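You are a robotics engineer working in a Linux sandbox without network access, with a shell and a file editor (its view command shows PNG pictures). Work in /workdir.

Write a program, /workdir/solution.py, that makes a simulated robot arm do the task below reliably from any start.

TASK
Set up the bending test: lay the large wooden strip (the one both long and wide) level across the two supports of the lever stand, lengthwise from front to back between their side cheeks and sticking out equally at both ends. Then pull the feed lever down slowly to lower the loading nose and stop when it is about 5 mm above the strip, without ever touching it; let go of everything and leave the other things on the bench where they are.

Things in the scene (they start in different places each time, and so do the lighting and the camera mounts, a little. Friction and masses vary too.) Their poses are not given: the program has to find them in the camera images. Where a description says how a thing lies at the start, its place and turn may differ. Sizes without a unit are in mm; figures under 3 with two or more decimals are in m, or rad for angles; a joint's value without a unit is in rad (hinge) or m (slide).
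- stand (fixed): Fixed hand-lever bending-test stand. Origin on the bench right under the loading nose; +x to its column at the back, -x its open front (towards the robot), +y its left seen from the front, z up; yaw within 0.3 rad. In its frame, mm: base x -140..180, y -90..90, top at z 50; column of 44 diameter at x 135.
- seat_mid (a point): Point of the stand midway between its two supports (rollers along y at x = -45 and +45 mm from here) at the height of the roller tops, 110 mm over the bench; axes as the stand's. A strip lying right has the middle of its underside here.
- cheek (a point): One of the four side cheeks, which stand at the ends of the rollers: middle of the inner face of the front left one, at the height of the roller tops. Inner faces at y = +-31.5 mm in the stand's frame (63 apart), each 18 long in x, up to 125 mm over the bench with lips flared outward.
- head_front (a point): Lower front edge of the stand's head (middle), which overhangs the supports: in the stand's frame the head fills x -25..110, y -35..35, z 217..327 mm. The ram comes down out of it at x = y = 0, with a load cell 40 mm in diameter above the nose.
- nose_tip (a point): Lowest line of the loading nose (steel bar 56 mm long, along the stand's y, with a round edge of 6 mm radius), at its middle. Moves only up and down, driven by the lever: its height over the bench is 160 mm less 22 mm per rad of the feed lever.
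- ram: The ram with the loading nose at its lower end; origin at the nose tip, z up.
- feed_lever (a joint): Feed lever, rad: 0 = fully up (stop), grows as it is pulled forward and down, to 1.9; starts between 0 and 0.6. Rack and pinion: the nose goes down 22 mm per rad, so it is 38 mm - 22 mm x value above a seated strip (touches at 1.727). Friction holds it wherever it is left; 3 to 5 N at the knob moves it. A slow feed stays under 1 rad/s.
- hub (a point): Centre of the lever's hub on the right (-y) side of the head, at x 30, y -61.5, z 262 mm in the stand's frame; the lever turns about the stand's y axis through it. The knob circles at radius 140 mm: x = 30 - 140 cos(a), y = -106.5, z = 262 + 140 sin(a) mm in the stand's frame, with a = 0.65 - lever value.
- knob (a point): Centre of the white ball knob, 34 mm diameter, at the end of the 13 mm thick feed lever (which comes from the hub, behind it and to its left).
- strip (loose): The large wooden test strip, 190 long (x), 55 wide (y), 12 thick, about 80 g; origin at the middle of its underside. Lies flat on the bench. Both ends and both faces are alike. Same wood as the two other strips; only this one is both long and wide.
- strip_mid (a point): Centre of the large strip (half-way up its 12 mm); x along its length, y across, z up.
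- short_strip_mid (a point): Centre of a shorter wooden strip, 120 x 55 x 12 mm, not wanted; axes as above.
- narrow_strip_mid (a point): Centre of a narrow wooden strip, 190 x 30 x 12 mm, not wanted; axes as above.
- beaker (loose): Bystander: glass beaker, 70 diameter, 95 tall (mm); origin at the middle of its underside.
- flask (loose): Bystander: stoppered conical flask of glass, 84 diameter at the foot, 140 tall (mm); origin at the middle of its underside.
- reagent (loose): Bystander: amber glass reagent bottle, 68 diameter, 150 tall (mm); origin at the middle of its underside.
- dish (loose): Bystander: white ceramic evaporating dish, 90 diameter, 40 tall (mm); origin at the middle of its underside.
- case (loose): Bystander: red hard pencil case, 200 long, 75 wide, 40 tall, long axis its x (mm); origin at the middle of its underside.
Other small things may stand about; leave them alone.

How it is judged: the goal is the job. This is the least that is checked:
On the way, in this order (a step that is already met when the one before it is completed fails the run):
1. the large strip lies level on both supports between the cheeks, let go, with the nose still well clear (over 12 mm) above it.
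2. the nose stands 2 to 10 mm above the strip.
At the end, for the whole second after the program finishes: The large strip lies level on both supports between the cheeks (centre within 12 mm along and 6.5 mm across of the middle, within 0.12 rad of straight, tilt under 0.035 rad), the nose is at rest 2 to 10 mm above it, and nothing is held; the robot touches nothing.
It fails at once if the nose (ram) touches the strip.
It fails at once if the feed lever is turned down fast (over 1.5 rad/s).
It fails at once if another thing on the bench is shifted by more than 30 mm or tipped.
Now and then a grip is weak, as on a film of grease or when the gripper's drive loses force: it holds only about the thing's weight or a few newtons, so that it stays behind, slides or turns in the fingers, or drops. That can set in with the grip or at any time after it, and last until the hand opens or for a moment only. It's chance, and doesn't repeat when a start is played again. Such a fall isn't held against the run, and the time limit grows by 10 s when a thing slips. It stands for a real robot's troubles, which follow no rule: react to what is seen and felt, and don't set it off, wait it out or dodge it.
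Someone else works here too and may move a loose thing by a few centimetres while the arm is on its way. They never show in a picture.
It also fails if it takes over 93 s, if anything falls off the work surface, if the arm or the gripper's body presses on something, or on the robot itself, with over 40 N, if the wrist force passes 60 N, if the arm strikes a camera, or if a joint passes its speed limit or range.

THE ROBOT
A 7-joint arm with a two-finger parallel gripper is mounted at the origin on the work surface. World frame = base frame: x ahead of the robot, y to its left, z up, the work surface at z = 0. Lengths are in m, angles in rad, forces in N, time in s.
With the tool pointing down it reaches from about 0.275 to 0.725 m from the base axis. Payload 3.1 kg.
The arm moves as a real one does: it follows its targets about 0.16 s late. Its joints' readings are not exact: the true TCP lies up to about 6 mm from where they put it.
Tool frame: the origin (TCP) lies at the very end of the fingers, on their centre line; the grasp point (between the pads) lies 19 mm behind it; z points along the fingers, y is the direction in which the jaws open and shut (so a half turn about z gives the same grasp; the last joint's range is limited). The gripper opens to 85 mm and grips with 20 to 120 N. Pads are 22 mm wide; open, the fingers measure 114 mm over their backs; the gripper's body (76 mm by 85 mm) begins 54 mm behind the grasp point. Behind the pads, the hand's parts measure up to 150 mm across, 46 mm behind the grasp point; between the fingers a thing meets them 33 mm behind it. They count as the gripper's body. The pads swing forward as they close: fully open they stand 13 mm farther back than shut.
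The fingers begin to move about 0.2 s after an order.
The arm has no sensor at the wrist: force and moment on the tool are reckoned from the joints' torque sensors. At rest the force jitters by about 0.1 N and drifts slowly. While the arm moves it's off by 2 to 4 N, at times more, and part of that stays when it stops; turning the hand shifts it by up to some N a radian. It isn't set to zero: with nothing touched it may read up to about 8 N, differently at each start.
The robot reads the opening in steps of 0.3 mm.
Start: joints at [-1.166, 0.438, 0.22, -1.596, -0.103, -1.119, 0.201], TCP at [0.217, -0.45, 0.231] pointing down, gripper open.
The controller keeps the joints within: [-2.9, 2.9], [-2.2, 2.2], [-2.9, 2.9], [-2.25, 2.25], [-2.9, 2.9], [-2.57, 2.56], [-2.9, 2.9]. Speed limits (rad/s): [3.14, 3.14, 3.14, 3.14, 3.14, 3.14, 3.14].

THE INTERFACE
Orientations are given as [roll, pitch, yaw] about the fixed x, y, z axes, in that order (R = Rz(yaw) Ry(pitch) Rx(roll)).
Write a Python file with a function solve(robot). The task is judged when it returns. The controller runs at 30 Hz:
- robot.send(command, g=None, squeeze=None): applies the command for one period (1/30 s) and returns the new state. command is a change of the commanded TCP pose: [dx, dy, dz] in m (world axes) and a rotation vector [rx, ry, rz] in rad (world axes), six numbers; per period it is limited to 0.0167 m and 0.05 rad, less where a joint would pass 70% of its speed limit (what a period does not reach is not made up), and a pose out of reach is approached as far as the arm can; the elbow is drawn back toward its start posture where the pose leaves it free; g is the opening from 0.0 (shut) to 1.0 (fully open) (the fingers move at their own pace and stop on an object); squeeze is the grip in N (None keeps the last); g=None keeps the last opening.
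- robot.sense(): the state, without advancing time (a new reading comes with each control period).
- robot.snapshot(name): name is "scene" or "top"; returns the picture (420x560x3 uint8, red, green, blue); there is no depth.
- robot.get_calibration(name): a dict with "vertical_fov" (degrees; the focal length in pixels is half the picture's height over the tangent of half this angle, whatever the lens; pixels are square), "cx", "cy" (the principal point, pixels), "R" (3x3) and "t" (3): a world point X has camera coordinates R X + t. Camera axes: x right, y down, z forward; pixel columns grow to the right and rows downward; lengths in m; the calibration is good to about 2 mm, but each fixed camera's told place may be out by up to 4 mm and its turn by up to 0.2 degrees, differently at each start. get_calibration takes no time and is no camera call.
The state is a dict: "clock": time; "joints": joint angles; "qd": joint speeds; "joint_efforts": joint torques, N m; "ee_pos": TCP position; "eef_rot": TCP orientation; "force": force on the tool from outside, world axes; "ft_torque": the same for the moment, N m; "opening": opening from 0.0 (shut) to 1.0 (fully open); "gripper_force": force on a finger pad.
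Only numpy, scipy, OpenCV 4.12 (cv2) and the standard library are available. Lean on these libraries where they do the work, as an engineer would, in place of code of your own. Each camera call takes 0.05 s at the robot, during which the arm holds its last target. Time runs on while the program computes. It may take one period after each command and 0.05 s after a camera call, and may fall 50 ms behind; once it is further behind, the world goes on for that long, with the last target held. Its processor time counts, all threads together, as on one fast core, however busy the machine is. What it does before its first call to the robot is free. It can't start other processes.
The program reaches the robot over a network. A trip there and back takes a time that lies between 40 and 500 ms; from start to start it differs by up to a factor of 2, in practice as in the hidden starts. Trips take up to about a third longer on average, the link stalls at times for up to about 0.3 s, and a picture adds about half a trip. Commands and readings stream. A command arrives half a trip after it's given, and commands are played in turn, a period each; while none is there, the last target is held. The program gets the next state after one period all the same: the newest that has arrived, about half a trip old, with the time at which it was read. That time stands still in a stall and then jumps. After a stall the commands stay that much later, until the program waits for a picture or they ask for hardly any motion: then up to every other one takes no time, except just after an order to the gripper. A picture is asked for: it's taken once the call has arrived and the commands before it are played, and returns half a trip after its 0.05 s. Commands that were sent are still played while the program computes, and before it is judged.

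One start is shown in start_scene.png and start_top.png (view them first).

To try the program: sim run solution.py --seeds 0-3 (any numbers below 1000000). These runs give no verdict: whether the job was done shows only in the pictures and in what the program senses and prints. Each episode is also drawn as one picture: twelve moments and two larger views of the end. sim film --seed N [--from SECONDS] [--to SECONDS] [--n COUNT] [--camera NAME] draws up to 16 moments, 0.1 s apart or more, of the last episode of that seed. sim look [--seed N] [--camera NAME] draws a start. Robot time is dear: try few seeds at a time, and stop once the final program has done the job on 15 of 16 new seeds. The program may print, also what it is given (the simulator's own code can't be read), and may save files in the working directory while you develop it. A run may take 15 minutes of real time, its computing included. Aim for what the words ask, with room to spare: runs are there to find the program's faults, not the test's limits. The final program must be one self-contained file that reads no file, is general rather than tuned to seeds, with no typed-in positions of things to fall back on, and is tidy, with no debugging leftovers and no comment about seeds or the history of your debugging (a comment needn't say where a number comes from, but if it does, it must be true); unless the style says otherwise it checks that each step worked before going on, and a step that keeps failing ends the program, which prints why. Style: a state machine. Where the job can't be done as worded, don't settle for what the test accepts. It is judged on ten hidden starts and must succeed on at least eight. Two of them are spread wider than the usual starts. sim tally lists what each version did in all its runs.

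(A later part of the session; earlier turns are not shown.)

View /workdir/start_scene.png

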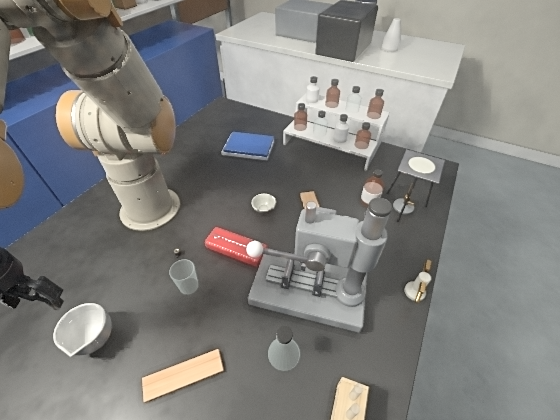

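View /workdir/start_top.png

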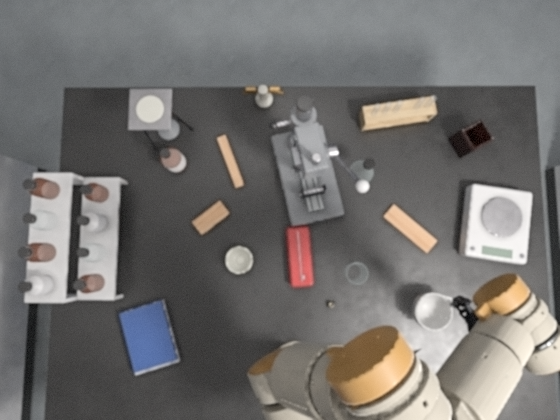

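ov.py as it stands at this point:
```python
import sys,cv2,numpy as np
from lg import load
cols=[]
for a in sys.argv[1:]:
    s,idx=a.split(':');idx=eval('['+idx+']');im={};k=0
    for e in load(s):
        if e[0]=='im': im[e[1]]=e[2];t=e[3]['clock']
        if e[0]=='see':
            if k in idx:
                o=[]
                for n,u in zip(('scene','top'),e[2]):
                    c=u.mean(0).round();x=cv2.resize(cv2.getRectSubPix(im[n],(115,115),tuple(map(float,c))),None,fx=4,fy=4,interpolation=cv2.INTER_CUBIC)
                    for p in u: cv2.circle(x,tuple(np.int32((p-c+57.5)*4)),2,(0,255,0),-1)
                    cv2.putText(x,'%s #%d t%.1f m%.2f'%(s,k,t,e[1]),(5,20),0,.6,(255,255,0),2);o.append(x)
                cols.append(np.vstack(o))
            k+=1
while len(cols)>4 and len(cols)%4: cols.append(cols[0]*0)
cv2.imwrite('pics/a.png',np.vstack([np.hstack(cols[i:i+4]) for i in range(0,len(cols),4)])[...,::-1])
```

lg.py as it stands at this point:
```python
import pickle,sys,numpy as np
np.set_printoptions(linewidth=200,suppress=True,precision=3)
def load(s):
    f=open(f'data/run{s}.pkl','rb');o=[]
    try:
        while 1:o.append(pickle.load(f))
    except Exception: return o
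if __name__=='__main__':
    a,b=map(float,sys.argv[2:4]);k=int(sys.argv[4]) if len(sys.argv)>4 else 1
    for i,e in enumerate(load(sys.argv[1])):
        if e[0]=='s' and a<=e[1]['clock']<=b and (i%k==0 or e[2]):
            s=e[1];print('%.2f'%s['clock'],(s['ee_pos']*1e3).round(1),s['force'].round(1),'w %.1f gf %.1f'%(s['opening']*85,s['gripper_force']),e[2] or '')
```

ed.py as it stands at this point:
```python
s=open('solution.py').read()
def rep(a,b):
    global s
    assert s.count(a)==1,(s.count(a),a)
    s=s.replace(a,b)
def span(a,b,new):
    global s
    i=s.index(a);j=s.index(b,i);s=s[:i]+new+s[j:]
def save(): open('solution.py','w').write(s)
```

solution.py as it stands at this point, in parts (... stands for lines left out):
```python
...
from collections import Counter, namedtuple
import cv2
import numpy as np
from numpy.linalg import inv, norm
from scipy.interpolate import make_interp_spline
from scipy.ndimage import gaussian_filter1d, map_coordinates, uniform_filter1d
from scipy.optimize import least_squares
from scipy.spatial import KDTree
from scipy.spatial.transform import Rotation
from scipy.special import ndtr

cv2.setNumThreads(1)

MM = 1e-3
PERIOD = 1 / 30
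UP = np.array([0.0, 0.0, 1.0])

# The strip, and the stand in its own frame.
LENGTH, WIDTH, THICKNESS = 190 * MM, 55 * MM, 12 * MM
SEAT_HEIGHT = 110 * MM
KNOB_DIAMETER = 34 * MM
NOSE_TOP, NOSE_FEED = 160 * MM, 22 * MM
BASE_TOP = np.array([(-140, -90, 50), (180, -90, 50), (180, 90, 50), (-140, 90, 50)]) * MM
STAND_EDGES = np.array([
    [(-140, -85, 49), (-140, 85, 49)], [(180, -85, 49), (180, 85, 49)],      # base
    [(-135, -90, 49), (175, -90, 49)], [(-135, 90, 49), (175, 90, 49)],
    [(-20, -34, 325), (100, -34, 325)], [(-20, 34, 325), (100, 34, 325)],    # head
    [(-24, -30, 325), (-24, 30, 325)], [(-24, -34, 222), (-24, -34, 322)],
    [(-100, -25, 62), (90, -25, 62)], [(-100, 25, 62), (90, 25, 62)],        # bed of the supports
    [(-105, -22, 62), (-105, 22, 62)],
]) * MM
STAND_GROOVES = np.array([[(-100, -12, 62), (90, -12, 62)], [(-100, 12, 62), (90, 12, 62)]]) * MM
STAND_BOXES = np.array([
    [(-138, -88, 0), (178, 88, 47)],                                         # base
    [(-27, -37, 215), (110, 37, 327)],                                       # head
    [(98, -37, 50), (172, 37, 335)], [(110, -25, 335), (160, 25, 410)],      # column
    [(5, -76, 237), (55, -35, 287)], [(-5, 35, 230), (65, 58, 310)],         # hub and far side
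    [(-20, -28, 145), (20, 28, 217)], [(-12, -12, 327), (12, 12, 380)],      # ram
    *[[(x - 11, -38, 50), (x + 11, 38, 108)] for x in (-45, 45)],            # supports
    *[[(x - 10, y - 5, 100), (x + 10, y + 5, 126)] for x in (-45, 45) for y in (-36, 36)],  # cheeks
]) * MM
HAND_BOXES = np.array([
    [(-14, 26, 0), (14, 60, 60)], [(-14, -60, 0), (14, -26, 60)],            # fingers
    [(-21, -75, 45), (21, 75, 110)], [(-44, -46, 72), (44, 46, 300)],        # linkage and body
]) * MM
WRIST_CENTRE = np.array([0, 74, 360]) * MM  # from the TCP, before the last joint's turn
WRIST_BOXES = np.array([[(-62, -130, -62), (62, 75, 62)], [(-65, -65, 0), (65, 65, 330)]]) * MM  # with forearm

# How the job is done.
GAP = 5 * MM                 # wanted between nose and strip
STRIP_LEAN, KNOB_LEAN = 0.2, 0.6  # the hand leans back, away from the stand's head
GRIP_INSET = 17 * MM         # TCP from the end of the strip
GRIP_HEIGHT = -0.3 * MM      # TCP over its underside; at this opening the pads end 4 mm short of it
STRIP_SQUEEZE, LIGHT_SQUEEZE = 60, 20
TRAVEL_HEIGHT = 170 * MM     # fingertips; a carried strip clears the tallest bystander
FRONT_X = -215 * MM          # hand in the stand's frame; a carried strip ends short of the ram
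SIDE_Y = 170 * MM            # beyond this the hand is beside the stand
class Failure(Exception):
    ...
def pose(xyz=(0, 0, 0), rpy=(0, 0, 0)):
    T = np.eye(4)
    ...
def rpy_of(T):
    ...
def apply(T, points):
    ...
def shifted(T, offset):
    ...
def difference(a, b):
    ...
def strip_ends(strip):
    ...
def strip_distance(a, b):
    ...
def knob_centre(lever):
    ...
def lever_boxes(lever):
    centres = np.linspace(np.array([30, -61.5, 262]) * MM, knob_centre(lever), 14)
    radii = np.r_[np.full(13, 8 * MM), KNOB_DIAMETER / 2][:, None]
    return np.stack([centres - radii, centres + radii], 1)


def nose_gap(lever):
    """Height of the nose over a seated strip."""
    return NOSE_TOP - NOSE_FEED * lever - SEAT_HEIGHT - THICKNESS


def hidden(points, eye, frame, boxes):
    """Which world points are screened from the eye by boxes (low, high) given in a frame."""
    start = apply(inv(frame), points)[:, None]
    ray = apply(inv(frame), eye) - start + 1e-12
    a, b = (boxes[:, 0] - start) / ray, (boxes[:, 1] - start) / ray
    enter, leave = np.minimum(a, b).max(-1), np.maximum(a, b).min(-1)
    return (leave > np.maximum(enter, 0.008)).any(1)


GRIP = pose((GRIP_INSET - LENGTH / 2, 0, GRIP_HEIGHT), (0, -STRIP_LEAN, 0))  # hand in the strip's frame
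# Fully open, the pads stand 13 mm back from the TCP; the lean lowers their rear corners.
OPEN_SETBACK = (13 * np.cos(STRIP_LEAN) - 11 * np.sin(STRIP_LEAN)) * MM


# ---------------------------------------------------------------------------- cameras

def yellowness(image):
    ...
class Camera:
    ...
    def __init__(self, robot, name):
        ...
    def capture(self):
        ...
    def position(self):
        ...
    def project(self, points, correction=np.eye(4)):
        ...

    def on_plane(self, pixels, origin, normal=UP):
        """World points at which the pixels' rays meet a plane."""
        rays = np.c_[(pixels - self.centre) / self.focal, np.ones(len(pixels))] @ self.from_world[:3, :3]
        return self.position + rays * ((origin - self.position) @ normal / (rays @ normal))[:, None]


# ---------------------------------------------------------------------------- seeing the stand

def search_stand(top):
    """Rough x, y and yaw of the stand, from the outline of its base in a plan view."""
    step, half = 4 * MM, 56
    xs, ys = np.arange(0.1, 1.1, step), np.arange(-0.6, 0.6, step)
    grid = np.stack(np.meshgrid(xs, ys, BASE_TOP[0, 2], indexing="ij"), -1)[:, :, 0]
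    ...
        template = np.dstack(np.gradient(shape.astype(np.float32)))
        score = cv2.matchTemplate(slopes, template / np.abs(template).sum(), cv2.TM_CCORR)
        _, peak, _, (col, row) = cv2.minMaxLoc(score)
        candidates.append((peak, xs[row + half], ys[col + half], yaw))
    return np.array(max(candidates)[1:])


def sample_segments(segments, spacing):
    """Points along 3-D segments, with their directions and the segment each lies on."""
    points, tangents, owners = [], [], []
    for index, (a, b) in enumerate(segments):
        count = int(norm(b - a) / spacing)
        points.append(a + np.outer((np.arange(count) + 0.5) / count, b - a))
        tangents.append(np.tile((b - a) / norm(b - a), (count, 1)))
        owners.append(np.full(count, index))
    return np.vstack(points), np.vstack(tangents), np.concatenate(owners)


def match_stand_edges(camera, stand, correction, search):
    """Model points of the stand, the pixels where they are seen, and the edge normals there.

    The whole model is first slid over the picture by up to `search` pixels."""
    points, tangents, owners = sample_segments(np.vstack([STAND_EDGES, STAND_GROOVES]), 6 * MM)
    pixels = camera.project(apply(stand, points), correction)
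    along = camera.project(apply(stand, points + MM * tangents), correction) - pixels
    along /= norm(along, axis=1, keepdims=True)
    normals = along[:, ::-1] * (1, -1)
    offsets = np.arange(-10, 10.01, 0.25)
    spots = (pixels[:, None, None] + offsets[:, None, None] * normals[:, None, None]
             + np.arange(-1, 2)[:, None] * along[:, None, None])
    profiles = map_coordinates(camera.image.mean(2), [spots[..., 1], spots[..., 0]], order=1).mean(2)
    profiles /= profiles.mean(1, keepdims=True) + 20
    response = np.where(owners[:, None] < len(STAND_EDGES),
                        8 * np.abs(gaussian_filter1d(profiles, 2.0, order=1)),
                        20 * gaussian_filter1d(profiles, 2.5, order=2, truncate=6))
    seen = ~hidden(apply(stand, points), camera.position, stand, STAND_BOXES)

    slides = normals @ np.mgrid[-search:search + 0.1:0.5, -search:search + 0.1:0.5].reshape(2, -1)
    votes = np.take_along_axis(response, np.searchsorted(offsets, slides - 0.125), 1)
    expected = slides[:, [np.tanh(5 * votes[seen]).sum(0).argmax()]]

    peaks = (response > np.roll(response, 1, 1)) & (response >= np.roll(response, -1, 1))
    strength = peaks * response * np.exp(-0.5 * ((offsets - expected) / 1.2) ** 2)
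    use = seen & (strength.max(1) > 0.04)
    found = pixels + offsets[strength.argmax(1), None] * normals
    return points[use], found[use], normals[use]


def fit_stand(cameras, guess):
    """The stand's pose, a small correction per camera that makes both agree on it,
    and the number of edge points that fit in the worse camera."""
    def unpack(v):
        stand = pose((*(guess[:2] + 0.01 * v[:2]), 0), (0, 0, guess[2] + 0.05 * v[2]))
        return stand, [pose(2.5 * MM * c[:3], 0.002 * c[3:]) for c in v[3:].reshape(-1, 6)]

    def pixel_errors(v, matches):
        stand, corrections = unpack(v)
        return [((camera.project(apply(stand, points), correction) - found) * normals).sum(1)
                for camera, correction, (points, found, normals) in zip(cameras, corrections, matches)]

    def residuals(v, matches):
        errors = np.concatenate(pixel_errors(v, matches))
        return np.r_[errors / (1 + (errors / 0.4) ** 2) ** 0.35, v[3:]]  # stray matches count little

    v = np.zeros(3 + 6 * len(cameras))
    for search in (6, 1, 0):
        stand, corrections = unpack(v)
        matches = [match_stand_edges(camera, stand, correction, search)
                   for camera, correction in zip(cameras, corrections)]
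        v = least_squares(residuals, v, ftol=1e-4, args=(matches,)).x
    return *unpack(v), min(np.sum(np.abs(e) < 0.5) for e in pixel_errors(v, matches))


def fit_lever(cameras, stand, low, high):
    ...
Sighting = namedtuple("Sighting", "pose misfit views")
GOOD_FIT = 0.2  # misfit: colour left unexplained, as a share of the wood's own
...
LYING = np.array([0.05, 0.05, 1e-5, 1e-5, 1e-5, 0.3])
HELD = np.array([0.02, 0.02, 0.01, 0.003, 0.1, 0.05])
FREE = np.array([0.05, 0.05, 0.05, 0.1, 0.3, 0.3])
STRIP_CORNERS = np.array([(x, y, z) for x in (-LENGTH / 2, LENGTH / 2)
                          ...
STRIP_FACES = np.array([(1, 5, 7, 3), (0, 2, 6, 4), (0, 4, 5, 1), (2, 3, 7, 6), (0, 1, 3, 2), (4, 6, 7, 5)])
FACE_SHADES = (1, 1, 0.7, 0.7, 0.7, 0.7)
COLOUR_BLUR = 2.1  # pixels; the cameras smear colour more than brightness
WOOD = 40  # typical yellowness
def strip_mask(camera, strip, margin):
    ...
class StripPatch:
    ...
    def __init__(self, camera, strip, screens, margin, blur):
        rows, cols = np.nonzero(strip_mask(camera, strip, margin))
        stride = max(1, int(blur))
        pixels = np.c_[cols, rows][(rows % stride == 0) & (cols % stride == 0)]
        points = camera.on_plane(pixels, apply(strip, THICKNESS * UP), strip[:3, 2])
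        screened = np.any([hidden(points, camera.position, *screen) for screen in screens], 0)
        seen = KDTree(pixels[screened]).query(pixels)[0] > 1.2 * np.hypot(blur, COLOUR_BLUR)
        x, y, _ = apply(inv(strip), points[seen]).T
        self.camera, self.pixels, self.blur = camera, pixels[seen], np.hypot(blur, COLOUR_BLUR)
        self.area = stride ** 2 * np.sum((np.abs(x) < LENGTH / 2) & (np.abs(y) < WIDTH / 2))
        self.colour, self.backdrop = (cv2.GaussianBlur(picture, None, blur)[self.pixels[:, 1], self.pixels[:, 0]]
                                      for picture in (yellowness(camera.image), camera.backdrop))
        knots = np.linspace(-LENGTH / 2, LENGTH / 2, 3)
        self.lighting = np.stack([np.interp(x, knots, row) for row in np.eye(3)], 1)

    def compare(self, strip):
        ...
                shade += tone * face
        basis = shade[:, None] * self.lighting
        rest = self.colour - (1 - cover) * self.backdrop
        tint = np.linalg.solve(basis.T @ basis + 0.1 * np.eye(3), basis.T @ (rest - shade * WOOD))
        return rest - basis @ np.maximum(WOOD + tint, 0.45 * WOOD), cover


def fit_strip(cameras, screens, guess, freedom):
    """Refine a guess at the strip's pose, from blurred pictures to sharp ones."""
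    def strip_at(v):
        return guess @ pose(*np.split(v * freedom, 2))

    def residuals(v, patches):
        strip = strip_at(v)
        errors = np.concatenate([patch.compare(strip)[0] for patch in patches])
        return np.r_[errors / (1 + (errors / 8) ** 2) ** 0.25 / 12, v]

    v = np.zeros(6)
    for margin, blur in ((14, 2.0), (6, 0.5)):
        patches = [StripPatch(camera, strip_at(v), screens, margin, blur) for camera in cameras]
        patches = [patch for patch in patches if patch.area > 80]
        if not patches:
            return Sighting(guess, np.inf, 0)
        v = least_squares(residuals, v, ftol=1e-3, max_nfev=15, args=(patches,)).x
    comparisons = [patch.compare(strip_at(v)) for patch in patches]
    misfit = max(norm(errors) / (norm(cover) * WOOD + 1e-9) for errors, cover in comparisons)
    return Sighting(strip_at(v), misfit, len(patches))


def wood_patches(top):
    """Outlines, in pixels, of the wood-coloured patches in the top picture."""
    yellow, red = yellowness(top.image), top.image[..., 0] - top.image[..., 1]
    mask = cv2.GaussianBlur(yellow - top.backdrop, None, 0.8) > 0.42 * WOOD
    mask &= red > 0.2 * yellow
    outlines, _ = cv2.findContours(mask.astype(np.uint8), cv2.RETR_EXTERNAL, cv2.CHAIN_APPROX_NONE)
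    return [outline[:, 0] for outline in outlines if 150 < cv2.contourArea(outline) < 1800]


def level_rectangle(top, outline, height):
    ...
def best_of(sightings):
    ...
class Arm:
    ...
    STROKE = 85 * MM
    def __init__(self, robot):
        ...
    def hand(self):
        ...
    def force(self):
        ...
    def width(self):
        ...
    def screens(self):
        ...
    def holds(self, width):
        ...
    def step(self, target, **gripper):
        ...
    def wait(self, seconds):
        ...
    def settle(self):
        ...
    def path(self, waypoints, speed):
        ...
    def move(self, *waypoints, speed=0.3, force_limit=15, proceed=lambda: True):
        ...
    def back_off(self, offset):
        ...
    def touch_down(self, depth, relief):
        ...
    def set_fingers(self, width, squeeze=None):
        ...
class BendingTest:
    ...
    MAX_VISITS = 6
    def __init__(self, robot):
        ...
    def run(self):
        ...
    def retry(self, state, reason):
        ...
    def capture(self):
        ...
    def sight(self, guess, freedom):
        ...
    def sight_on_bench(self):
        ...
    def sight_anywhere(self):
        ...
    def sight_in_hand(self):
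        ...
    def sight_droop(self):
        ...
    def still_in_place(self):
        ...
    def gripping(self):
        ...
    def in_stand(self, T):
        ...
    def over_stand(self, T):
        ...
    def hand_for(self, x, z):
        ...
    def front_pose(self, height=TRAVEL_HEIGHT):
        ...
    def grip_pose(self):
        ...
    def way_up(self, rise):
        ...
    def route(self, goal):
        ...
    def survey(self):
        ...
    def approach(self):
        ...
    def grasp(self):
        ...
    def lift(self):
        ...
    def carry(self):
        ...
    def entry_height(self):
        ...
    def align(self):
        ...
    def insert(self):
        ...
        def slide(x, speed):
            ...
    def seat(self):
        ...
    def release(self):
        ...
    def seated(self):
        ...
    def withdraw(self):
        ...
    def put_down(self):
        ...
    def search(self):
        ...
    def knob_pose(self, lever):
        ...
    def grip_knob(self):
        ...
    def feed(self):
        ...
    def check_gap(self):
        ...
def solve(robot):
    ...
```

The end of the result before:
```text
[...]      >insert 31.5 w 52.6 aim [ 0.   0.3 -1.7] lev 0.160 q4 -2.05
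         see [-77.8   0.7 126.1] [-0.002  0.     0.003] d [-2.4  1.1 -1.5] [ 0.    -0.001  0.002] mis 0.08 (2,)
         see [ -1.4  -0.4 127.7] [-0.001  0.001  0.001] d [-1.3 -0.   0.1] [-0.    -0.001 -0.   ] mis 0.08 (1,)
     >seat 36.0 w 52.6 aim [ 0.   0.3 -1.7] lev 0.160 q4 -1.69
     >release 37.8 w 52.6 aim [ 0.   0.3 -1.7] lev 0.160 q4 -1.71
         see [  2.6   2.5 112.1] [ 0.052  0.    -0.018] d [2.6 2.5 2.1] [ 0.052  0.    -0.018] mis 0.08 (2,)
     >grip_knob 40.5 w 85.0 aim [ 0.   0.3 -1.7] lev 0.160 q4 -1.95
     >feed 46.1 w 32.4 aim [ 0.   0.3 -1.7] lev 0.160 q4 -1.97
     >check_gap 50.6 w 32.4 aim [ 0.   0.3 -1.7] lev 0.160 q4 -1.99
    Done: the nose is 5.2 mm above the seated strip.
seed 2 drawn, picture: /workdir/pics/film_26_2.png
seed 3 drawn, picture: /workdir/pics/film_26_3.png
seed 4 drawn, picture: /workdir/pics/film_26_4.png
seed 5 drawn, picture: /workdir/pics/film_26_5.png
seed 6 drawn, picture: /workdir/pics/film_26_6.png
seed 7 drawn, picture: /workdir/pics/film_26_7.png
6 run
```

```bash
cd /workdir; python ov.py 2:6,9 4:6,9 5:6,9 3:6,9; python lg.py 7 11.3 13.4 3
```

View /workdir/pics/a.png

```text
11.35 [425.2 350.8  -9.9] [-2.  -2.4  3.5] w 85.0 gf 1.4 
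11.37 [425.3 350.8  -9.9] [-2.4 -2.6  4.6] w 85.0 gf 2.0 
11.37 [425.3 350.8  -9.9] [-2.4 -2.6  4.6] w 85.0 gf 2.0 
11.65 [425.3 350.8 -10.2] [-6.5 -4.2 15.8] w 85.0 gf 7.6 
11.74 [425.3 350.8 -10.2] [-6.2 -4.4 15.1] w 85.0 gf 7.4 
11.85 [425.6 350.7  -5.8] [-1.3 -2.7  0.1] w 85.0 gf 0.0 
11.93 [426.1 351.2  -2.4] [-1.2 -2.2 -0.3] w 85.0 gf 0.0 
12.05 [425.9 351.1  -0.6] [-1.1 -2.5 -0.8] w 85.0 gf 0.0 
12.12 [425.6 350.9  -0.4] [-0.9 -2.5 -0.7] w 85.0 gf 0.0 {'g': 0.0, 'squeeze': 60}
12.15 [425.6 350.8  -0.4] [-0.8 -2.7 -0.9] w 85.0 gf 0.0 
12.25 [425.3 350.8  -0.2] [-0.7 -2.7 -0.6] w 85.0 gf 0.0 
12.35 [425.  350.6  -0.1] [-0.7 -2.9 -0.8] w 85.0 gf 0.0 
12.45 [424.8 350.6  -0.1] [-0.9 -2.7 -0.6] w 85.0 gf 0.0 
12.56 [424.5 350.5  -0.2] [-0.8 -2.5 -0.6] w 85.0 gf 0.0 
12.62 [424.3 350.4  -0.2] [-0.7 -2.5 -0.9] w 82.6 gf 0.0 {'g': 1.0, 'squeeze': None}
12.72 [424.2 350.1  -0.3] [-0.6 -2.2 -0.4] w 69.6 gf 0.0 
12.82 [424.6 349.2  -0.1] [-0.4 -2.7 -0.4] w 55.1 gf 0.2 
12.92 [425.  349.3   0.3] [-0.3 -2.  -0.4] w 53.0 gf 63.7 
13.03 [424.9 349.2   0.3] [-1.2 -2.5  2.5] w 53.0 gf 64.0 
13.12 [424.9 349.5   0.3] [-0.9 -2.2 -0.4] w 55.4 gf 0.0 
13.22 [425.1 350.3   0.7] [-0.1 -2.2 -0.1] w 69.3 gf 0.0 
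13.32 [425.1 350.4   0.8] [-0.4 -2.5 -0.1] w 82.6 gf 0.0
```

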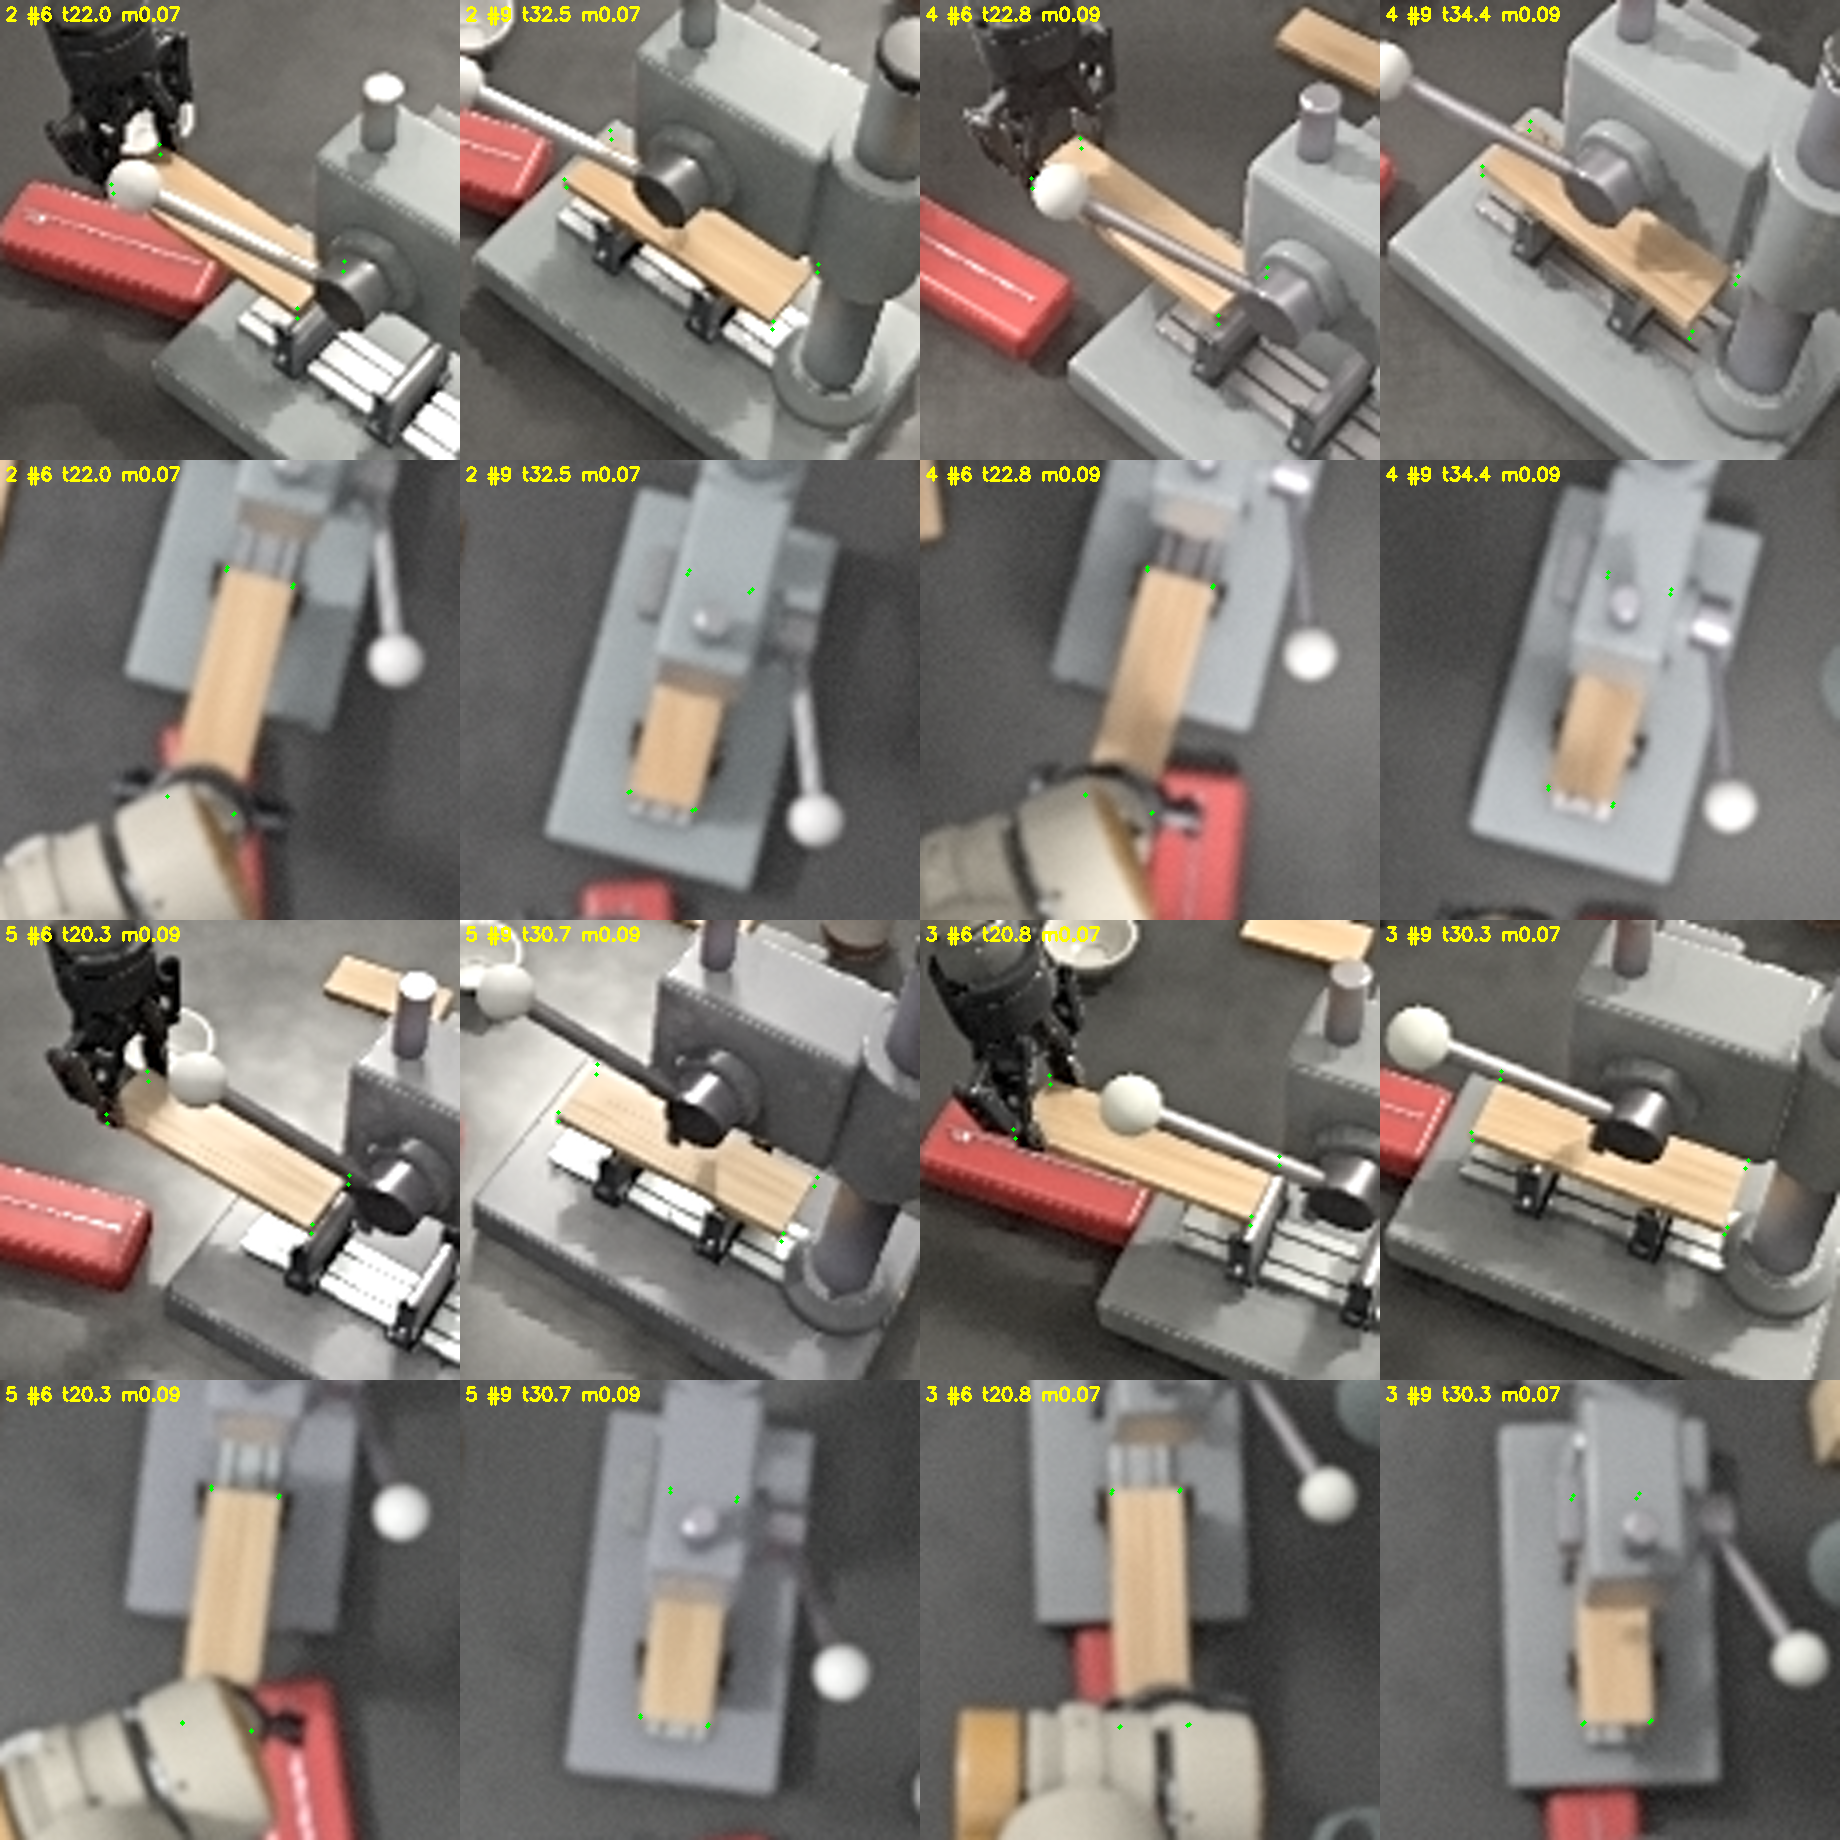

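```bash
cd /workdir; mkdir -p old; cp data/run*.pkl old/; python - <<'E'
from ed import *
span("def match_stand_edges","def fit_stand",'''def edge_profiles(camera, frame, points, tangents, correction=np.eye(4)):
    """Pixels of model edge points, the edge normals there, and the relative brightness along these."""
    pixels = camera.project(apply(frame, points), correction)
    along = camera.project(apply(frame, points + MM * tangents), correction) - pixels
    along /= norm(along, axis=1, keepdims=True)
    normals = along[:, ::-1] * (1, -1)
    spots = (pixels[:, None, None] + PROFILE[:, None, None] * normals[:, None, None]
             + np.arange(-1, 2)[:, None] * along[:, None, None])
    grey = cv2.cvtColor(camera.image, cv2.COLOR_RGB2GRAY)
    profiles = map_coordinates(grey, [spots[..., 1], spots[..., 0]], order=1, mode="nearest").mean(2)
    return pixels, normals, profiles / (profiles.mean(1, keepdims=True) + 20)


def nearest_peaks(response, expected, window):
    """Per profile, the offset of the strongest peak near the expected one, and whether it is distinct."""
    peaks = (response > np.roll(response, 1, 1)) & (response >= np.roll(response, -1, 1))
    strength = peaks * response * np.exp(-0.5 * ((PROFILE - expected) / window) ** 2)
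    return PROFILE[strength.argmax(1), None], strength.max(1) > 0.04


def edge_errors(camera, frame, matches, correction=np.eye(4)):
    points, found, normals = matches
    return ((camera.project(apply(frame, points), correction) - found) * normals).sum(1)


def soften(errors, scale):
    """Residuals reweighted so that outliers count little."""
    return errors / (1 + (errors / scale) ** 2) ** 0.35


def match_stand_edges(camera, stand, correction, search):
    """Model points of the stand, the pixels where they are seen, and the edge normals there.

    The whole model is first slid over the picture by up to `search` pixels."""
    points, tangents, owners = sample_segments(np.vstack([STAND_EDGES, STAND_GROOVES]), 6 * MM)
    pixels, normals, profiles = edge_profiles(camera, stand, points, tangents, correction)
    response = np.where(owners[:, None] < len(STAND_EDGES),
                        8 * np.abs(gaussian_filter1d(profiles, 2.0, order=1)),
                        20 * gaussian_filter1d(profiles, 2.5, order=2, truncate=6))
    seen = ~hidden(apply(stand, points), camera.position, [(stand, STAND_BOXES)])
    slides = normals @ np.mgrid[-search:search + 0.1:0.5, -search:search + 0.1:0.5].reshape(2, -1)
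    votes = np.take_along_axis(response, np.searchsorted(PROFILE, slides - 0.125), 1)
    offsets, distinct = nearest_peaks(response, slides[:, [np.tanh(5 * votes[seen]).sum(0).argmax()]], 1.2)
    return [array[seen & distinct] for array in (points, pixels + offsets * normals, normals)]


''')
rep("""((camera.project(apply(stand, points), correction) - found) * normals).sum(1)
                for camera, correction, (points, found, normals) in zip""","""edge_errors(camera, stand, found, correction)
                for camera, correction, found in zip""")
rep("""        errors = np.concatenate(pixel_errors(v, matches))
        return np.r_[errors / (1 + (errors / 0.4) ** 2) ** 0.35, v[3:]]  # stray matches count little""","""        return np.r_[soften(np.concatenate(pixel_errors(v, matches)), 0.4), v[3:]]""")
span("def hidden(","GRIP = pose",'''def hidden(points, eye, screens):
    """Which world points the eye cannot see; a screen is a frame with boxes (low, high) in it."""
    blocked = np.zeros(len(points), bool)
    for frame, boxes in screens:
        start = apply(inv(frame), points)[:, None]
        ray = apply(inv(frame), eye) - start + 1e-12
        a, b = (boxes[:, 0] - start) / ray, (boxes[:, 1] - start) / ray
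        enter, leave = np.minimum(a, b).max(-1), np.maximum(a, b).min(-1)
        blocked |= (leave > np.maximum(enter, 0.008)).any(1)
    return blocked


''')
rep("np.any([hidden(points, camera.position, *screen) for screen in screens], 0)","hidden(points, camera.position, screens)")
# move the generic edge helpers into their own section
import ed
i=ed.s.index("def sample_segments");j=ed.s.index("def match_stand_edges");blk=ed.s[i:j];ed.s=ed.s[:i]+ed.s[j:]
rep("# ---------------------------------------------------------------------------- seeing the stand","# ---------------------------------------------------------------------------- edges\n\nPROFILE = np.arange(-10, 10.01, 0.25)  # pixels across an edge\n\n\n"+blk+"# ---------------------------------------------------------------------------- seeing the stand")
span("def fit_strip","def wood_patches",'''def match_strip_edges(camera, strip, screens, window):
    """Points on the rim of the strip's upper face, the pixels where they are seen, and the normals."""
    rim = STRIP_CORNERS[STRIP_FACES[0]]
    points, tangents, _ = sample_segments(np.stack([rim, np.roll(rim, -1, 0)], 1), 4 * MM)
    pixels, normals, profiles = edge_profiles(camera, strip, points, tangents)
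    inward = 8 * gaussian_filter1d(profiles, 2.0, order=1)
    # Where a side face shows, it is darker than the upper one; elsewhere the background may be either.
    sight_lines = apply(inv(strip), camera.position) - points
    side_shows = (np.cross(tangents, UP) * sight_lines).sum(1) > 0.25 * norm(sight_lines, axis=1)
    offsets, distinct = nearest_peaks(np.where(side_shows[:, None], inward, np.abs(inward)), 0, window)
    seen = ~hidden(apply(strip, points), camera.position, screens)
    return [array[seen & distinct] for array in (points, pixels + offsets * normals, normals)]


def fit_strip(cameras, screens, guess, freedom):
    """Refine a guess at the strip's pose: first by its colour, then by its edges."""
    pivot = pose(GRIP[:3, 3])

    def strip_at(v):
        return guess @ pivot @ pose(*np.split(v * freedom, 2)) @ inv(pivot)

    def colour_residuals(v, patches):
        errors = np.concatenate([patch.compare(strip_at(v))[0] for patch in patches])
        return np.r_[soften(errors, 15) / 25, v]

    def edge_residuals(v, matches):
        errors = np.concatenate([edge_errors(camera, strip_at(v), found) for camera, found in matches])
        return np.r_[soften(errors, 0.4) / 0.8, v]

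    v = np.zeros(6)
    for margin, blur in ((14, 2.0), (6, 0.5)):
        patches = [StripPatch(camera, strip_at(v), screens, margin, blur) for camera in cameras]
        patches = [patch for patch in patches if patch.area > 50]
        if not patches:
            return Sighting(guess, np.inf, 0)
        v = least_squares(colour_residuals, v, ftol=1e-3, max_nfev=15, args=(patches,)).x
    for window in (1.5, 1.0, 0.8):
        matches = [(patch.camera, match_strip_edges(patch.camera, strip_at(v), screens, window))
                   for patch in patches]
        v = least_squares(edge_residuals, v, ftol=1e-3, max_nfev=15, args=(matches,)).x
    comparisons = [patch.compare(strip_at(v)) for patch in patches]
    misfit = max(norm(errors) / (norm(cover) * WOOD + 1e-9) for errors, cover in comparisons)
    return Sighting(strip_at(v), misfit, len(patches))


''')
# tighter screens
rep("""np.array([[(-62, -130, -62), (62, 75, 62)], [(-65, -65, 0), (65, 65, 330)]]) * MM  # with forearm""","""np.array([
    [(-56, -122, -30), (56, 72, 30)], [(-42, -122, -56), (42, 72, 56)],      # wrist
    [(-60, -60, 0), (60, 60, 330)],                                          # forearm
]) * MM""")
rep("knob_centre(lever), 14)","knob_centre(lever), 15)")
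rep("np.r_[np.full(13, 8 * MM), KNOB_DIAMETER / 2][:, None]","np.r_[np.full(14, 6.5), 14][:, None] * MM")
save()
E
cat > t4.py <<'E'
import sys,pickle,time
import solution as S
from solution import *
np.set_printoptions(linewidth=200,suppress=True,precision=3)
def load(p):
    f=open(p,'rb');o=[]
    try:
        while 1:o.append(pickle.load(f))
    except Exception: return o
class F:
    def snapshot(s,n): return s.im[n]
    def get_calibration(s,n): return s.cal[n]
    def sense(s): return s.s
    def send(s,*a,**k): return s.s
def replay(p):
    r=F();r.im={};b=None
    for e in load(p):
        if e[0]=='cal': r.cal=e[1]
        if e[0]=='im': r.im[e[1]]=e[2];r.s=e[3]
        if e[0]=='st': st=e[1]
        if e[0]=='see':
            if b is None: b=BendingTest(r);b.survey()
            r.s=e[5];b.capture();yield b,st,e
if __name__=='__main__':
  for sd in sys.argv[1:]:
    print(sd)
    for b,st,e in replay(sd):
        if st in('lift','align','insert'):
            h=shifted(b.arm.hand,-.0009*UP);s=b.sight(h@inv(GRIP),np.array([.01,.01,.005,.003,.1,.05]));d=GRIP@inv(h)@s.pose;d=inv(pose(GRIP[:3,3]))@d@pose(GRIP[:3,3])
            print('  ',st,(d[:3,3]*1e3).round(1),rpy_of(d),'%.2f'%s.misfit,s.views)
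        if st=='release':
            s=b.sight(b.stand@pose(.11*UP),FREE*[1,1,1,.1,1,1]);d=b.in_stand(s.pose);print('  ',st,(d[:3,3]*1e3).round(1),rpy_of(d),'%.2f'%s.misfit,s.views);break
E
python t4.py old/run[2-7].pkl
```

```text
old/run2.pkl
   lift [0.2 4.7 1.2] [ 0.001 -0.016 -0.055] 0.08 2
   align [0.9 4.6 0.3] [-0.     0.009 -0.031] 0.06 2
   align [0.7 4.1 1.3] [ 0.     0.004 -0.03 ] 0.07 2
   align [ 0.6  4.2 -0.1] [ 0.    -0.004 -0.035] 0.08 2
   insert [-3.8  4.9  0.6] [ 0.     0.01  -0.032] 0.08 2
   insert [0.2 5.4 0.7] [-0.     0.04  -0.018] 0.12 1
   release [  0.5   2.  109.2] [0.    0.02  0.009] 0.09 2
old/run3.pkl
   lift [2.3 1.3 1.8] [ 0.    -0.012 -0.021] 0.09 2
   align [-2.5  0.8  3. ] [-0.     0.018 -0.01 ] 0.06 2
   align [-2.4  0.8  3.2] [-0.     0.004 -0.017] 0.08 2
   align [-1.8 -0.5  4.3] [-0.     0.04   0.003] 0.08 2
   insert [-3.4  1.   2.7] [-0.     0.013 -0.012] 0.08 2
   insert [-4.1  2.8  0.4] [-0.     0.01  -0.015] 0.06 1
   release [ -0.9   0.5 113.4] [-0.    -0.031 -0.017] 0.08 2
old/run4.pkl
   lift [ 2.7  4.6 -1. ] [-0.    -0.022 -0.05 ] 0.08 2
   align [-2.5  1.3  1. ] [ 0.     0.005 -0.039] 0.06 2
   align [-2.1  1.7 -1.8] [ 0.    -0.013 -0.055] 0.08 2
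   align [-2.3  1.5 -1.4] [ 0.    -0.005 -0.049] 0.07 2
   align [-2.3  2.  -1.5] [ 0.    -0.01  -0.052] 0.08 2
   insert [-4.9  2.2 -0.3] [-0.     0.013 -0.048] 0.10 2
   insert [0.1 1.8 0.2] [-0.     0.048 -0.023] 0.09 1
   release [ -8.6   1.4 109.1] [0.001 0.08  0.02 ] 0.12 2
old/run5.pkl
   lift [2.1 3.  3.2] [-0.     0.006 -0.015] 0.10 2
   align [2.1 1.9 0.1] [-0.     0.    -0.011] 0.07 2
   align [2.1 1.8 1.5] [ 0.    -0.031 -0.018] 0.11 2
   align [ 1.1  1.8 -0.6] [ 0.    -0.017 -0.018] 0.11 2
   align [ 1.4  2.1 -0.6] [ 0.    -0.016 -0.021] 0.11 2
   insert [1.7 2.2 1. ] [-0.     0.007 -0.017] 0.11 2
   insert [-1.4  3.7  0.6] [-0.     0.023 -0.011] 0.08 1
   release [ -3.7   3.2 107.8] [0.002 0.034 0.015] 0.10 2
old/run6.pkl
   lift [ 0.4  0.5 -0.7] [0.001 0.009 0.001] 0.06 2
   align [2.5 1.7 0.4] [-0.     0.013  0.002] 0.04 2
   align [ 1.7  1.9 -0. ] [ 0.     0.005 -0.003] 0.05 2
   insert [2.5 2.3 0.3] [ 0.     0.003 -0.003] 0.06 2
   insert [1.5 3.  0.7] [ 0.     0.02  -0.008] 0.04 1
   release [  1.3   1.9 108.1] [-0.     0.026  0.012] 0.06 2
old/run7.pkl
   lift [-0.9  3.5 -1.8] [ 0.001  0.024 -0.004] 0.10 2
   align [-2.9  0.6 -1.6] [ 0.     0.019 -0.002] 0.07 2
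   align [-1.9  0.2  0.5] [0.    0.02  0.002] 0.07 2
   align [-2.2  0.9  0.1] [ 0.     0.019 -0.007] 0.08 2
   align [-2.4  1.  -0.9] [ 0.     0.015 -0.004] 0.08 2
   insert [-2.1  0.5  0. ] [0.    0.053 0.009] 0.09 2
   insert [0.  0.1 0. ] [-0.     0.015 -0.006] 0.09 1
   release [  2.6   0.1 111.3] [ 0.003  0.018 -0.014] 0.11 2
```

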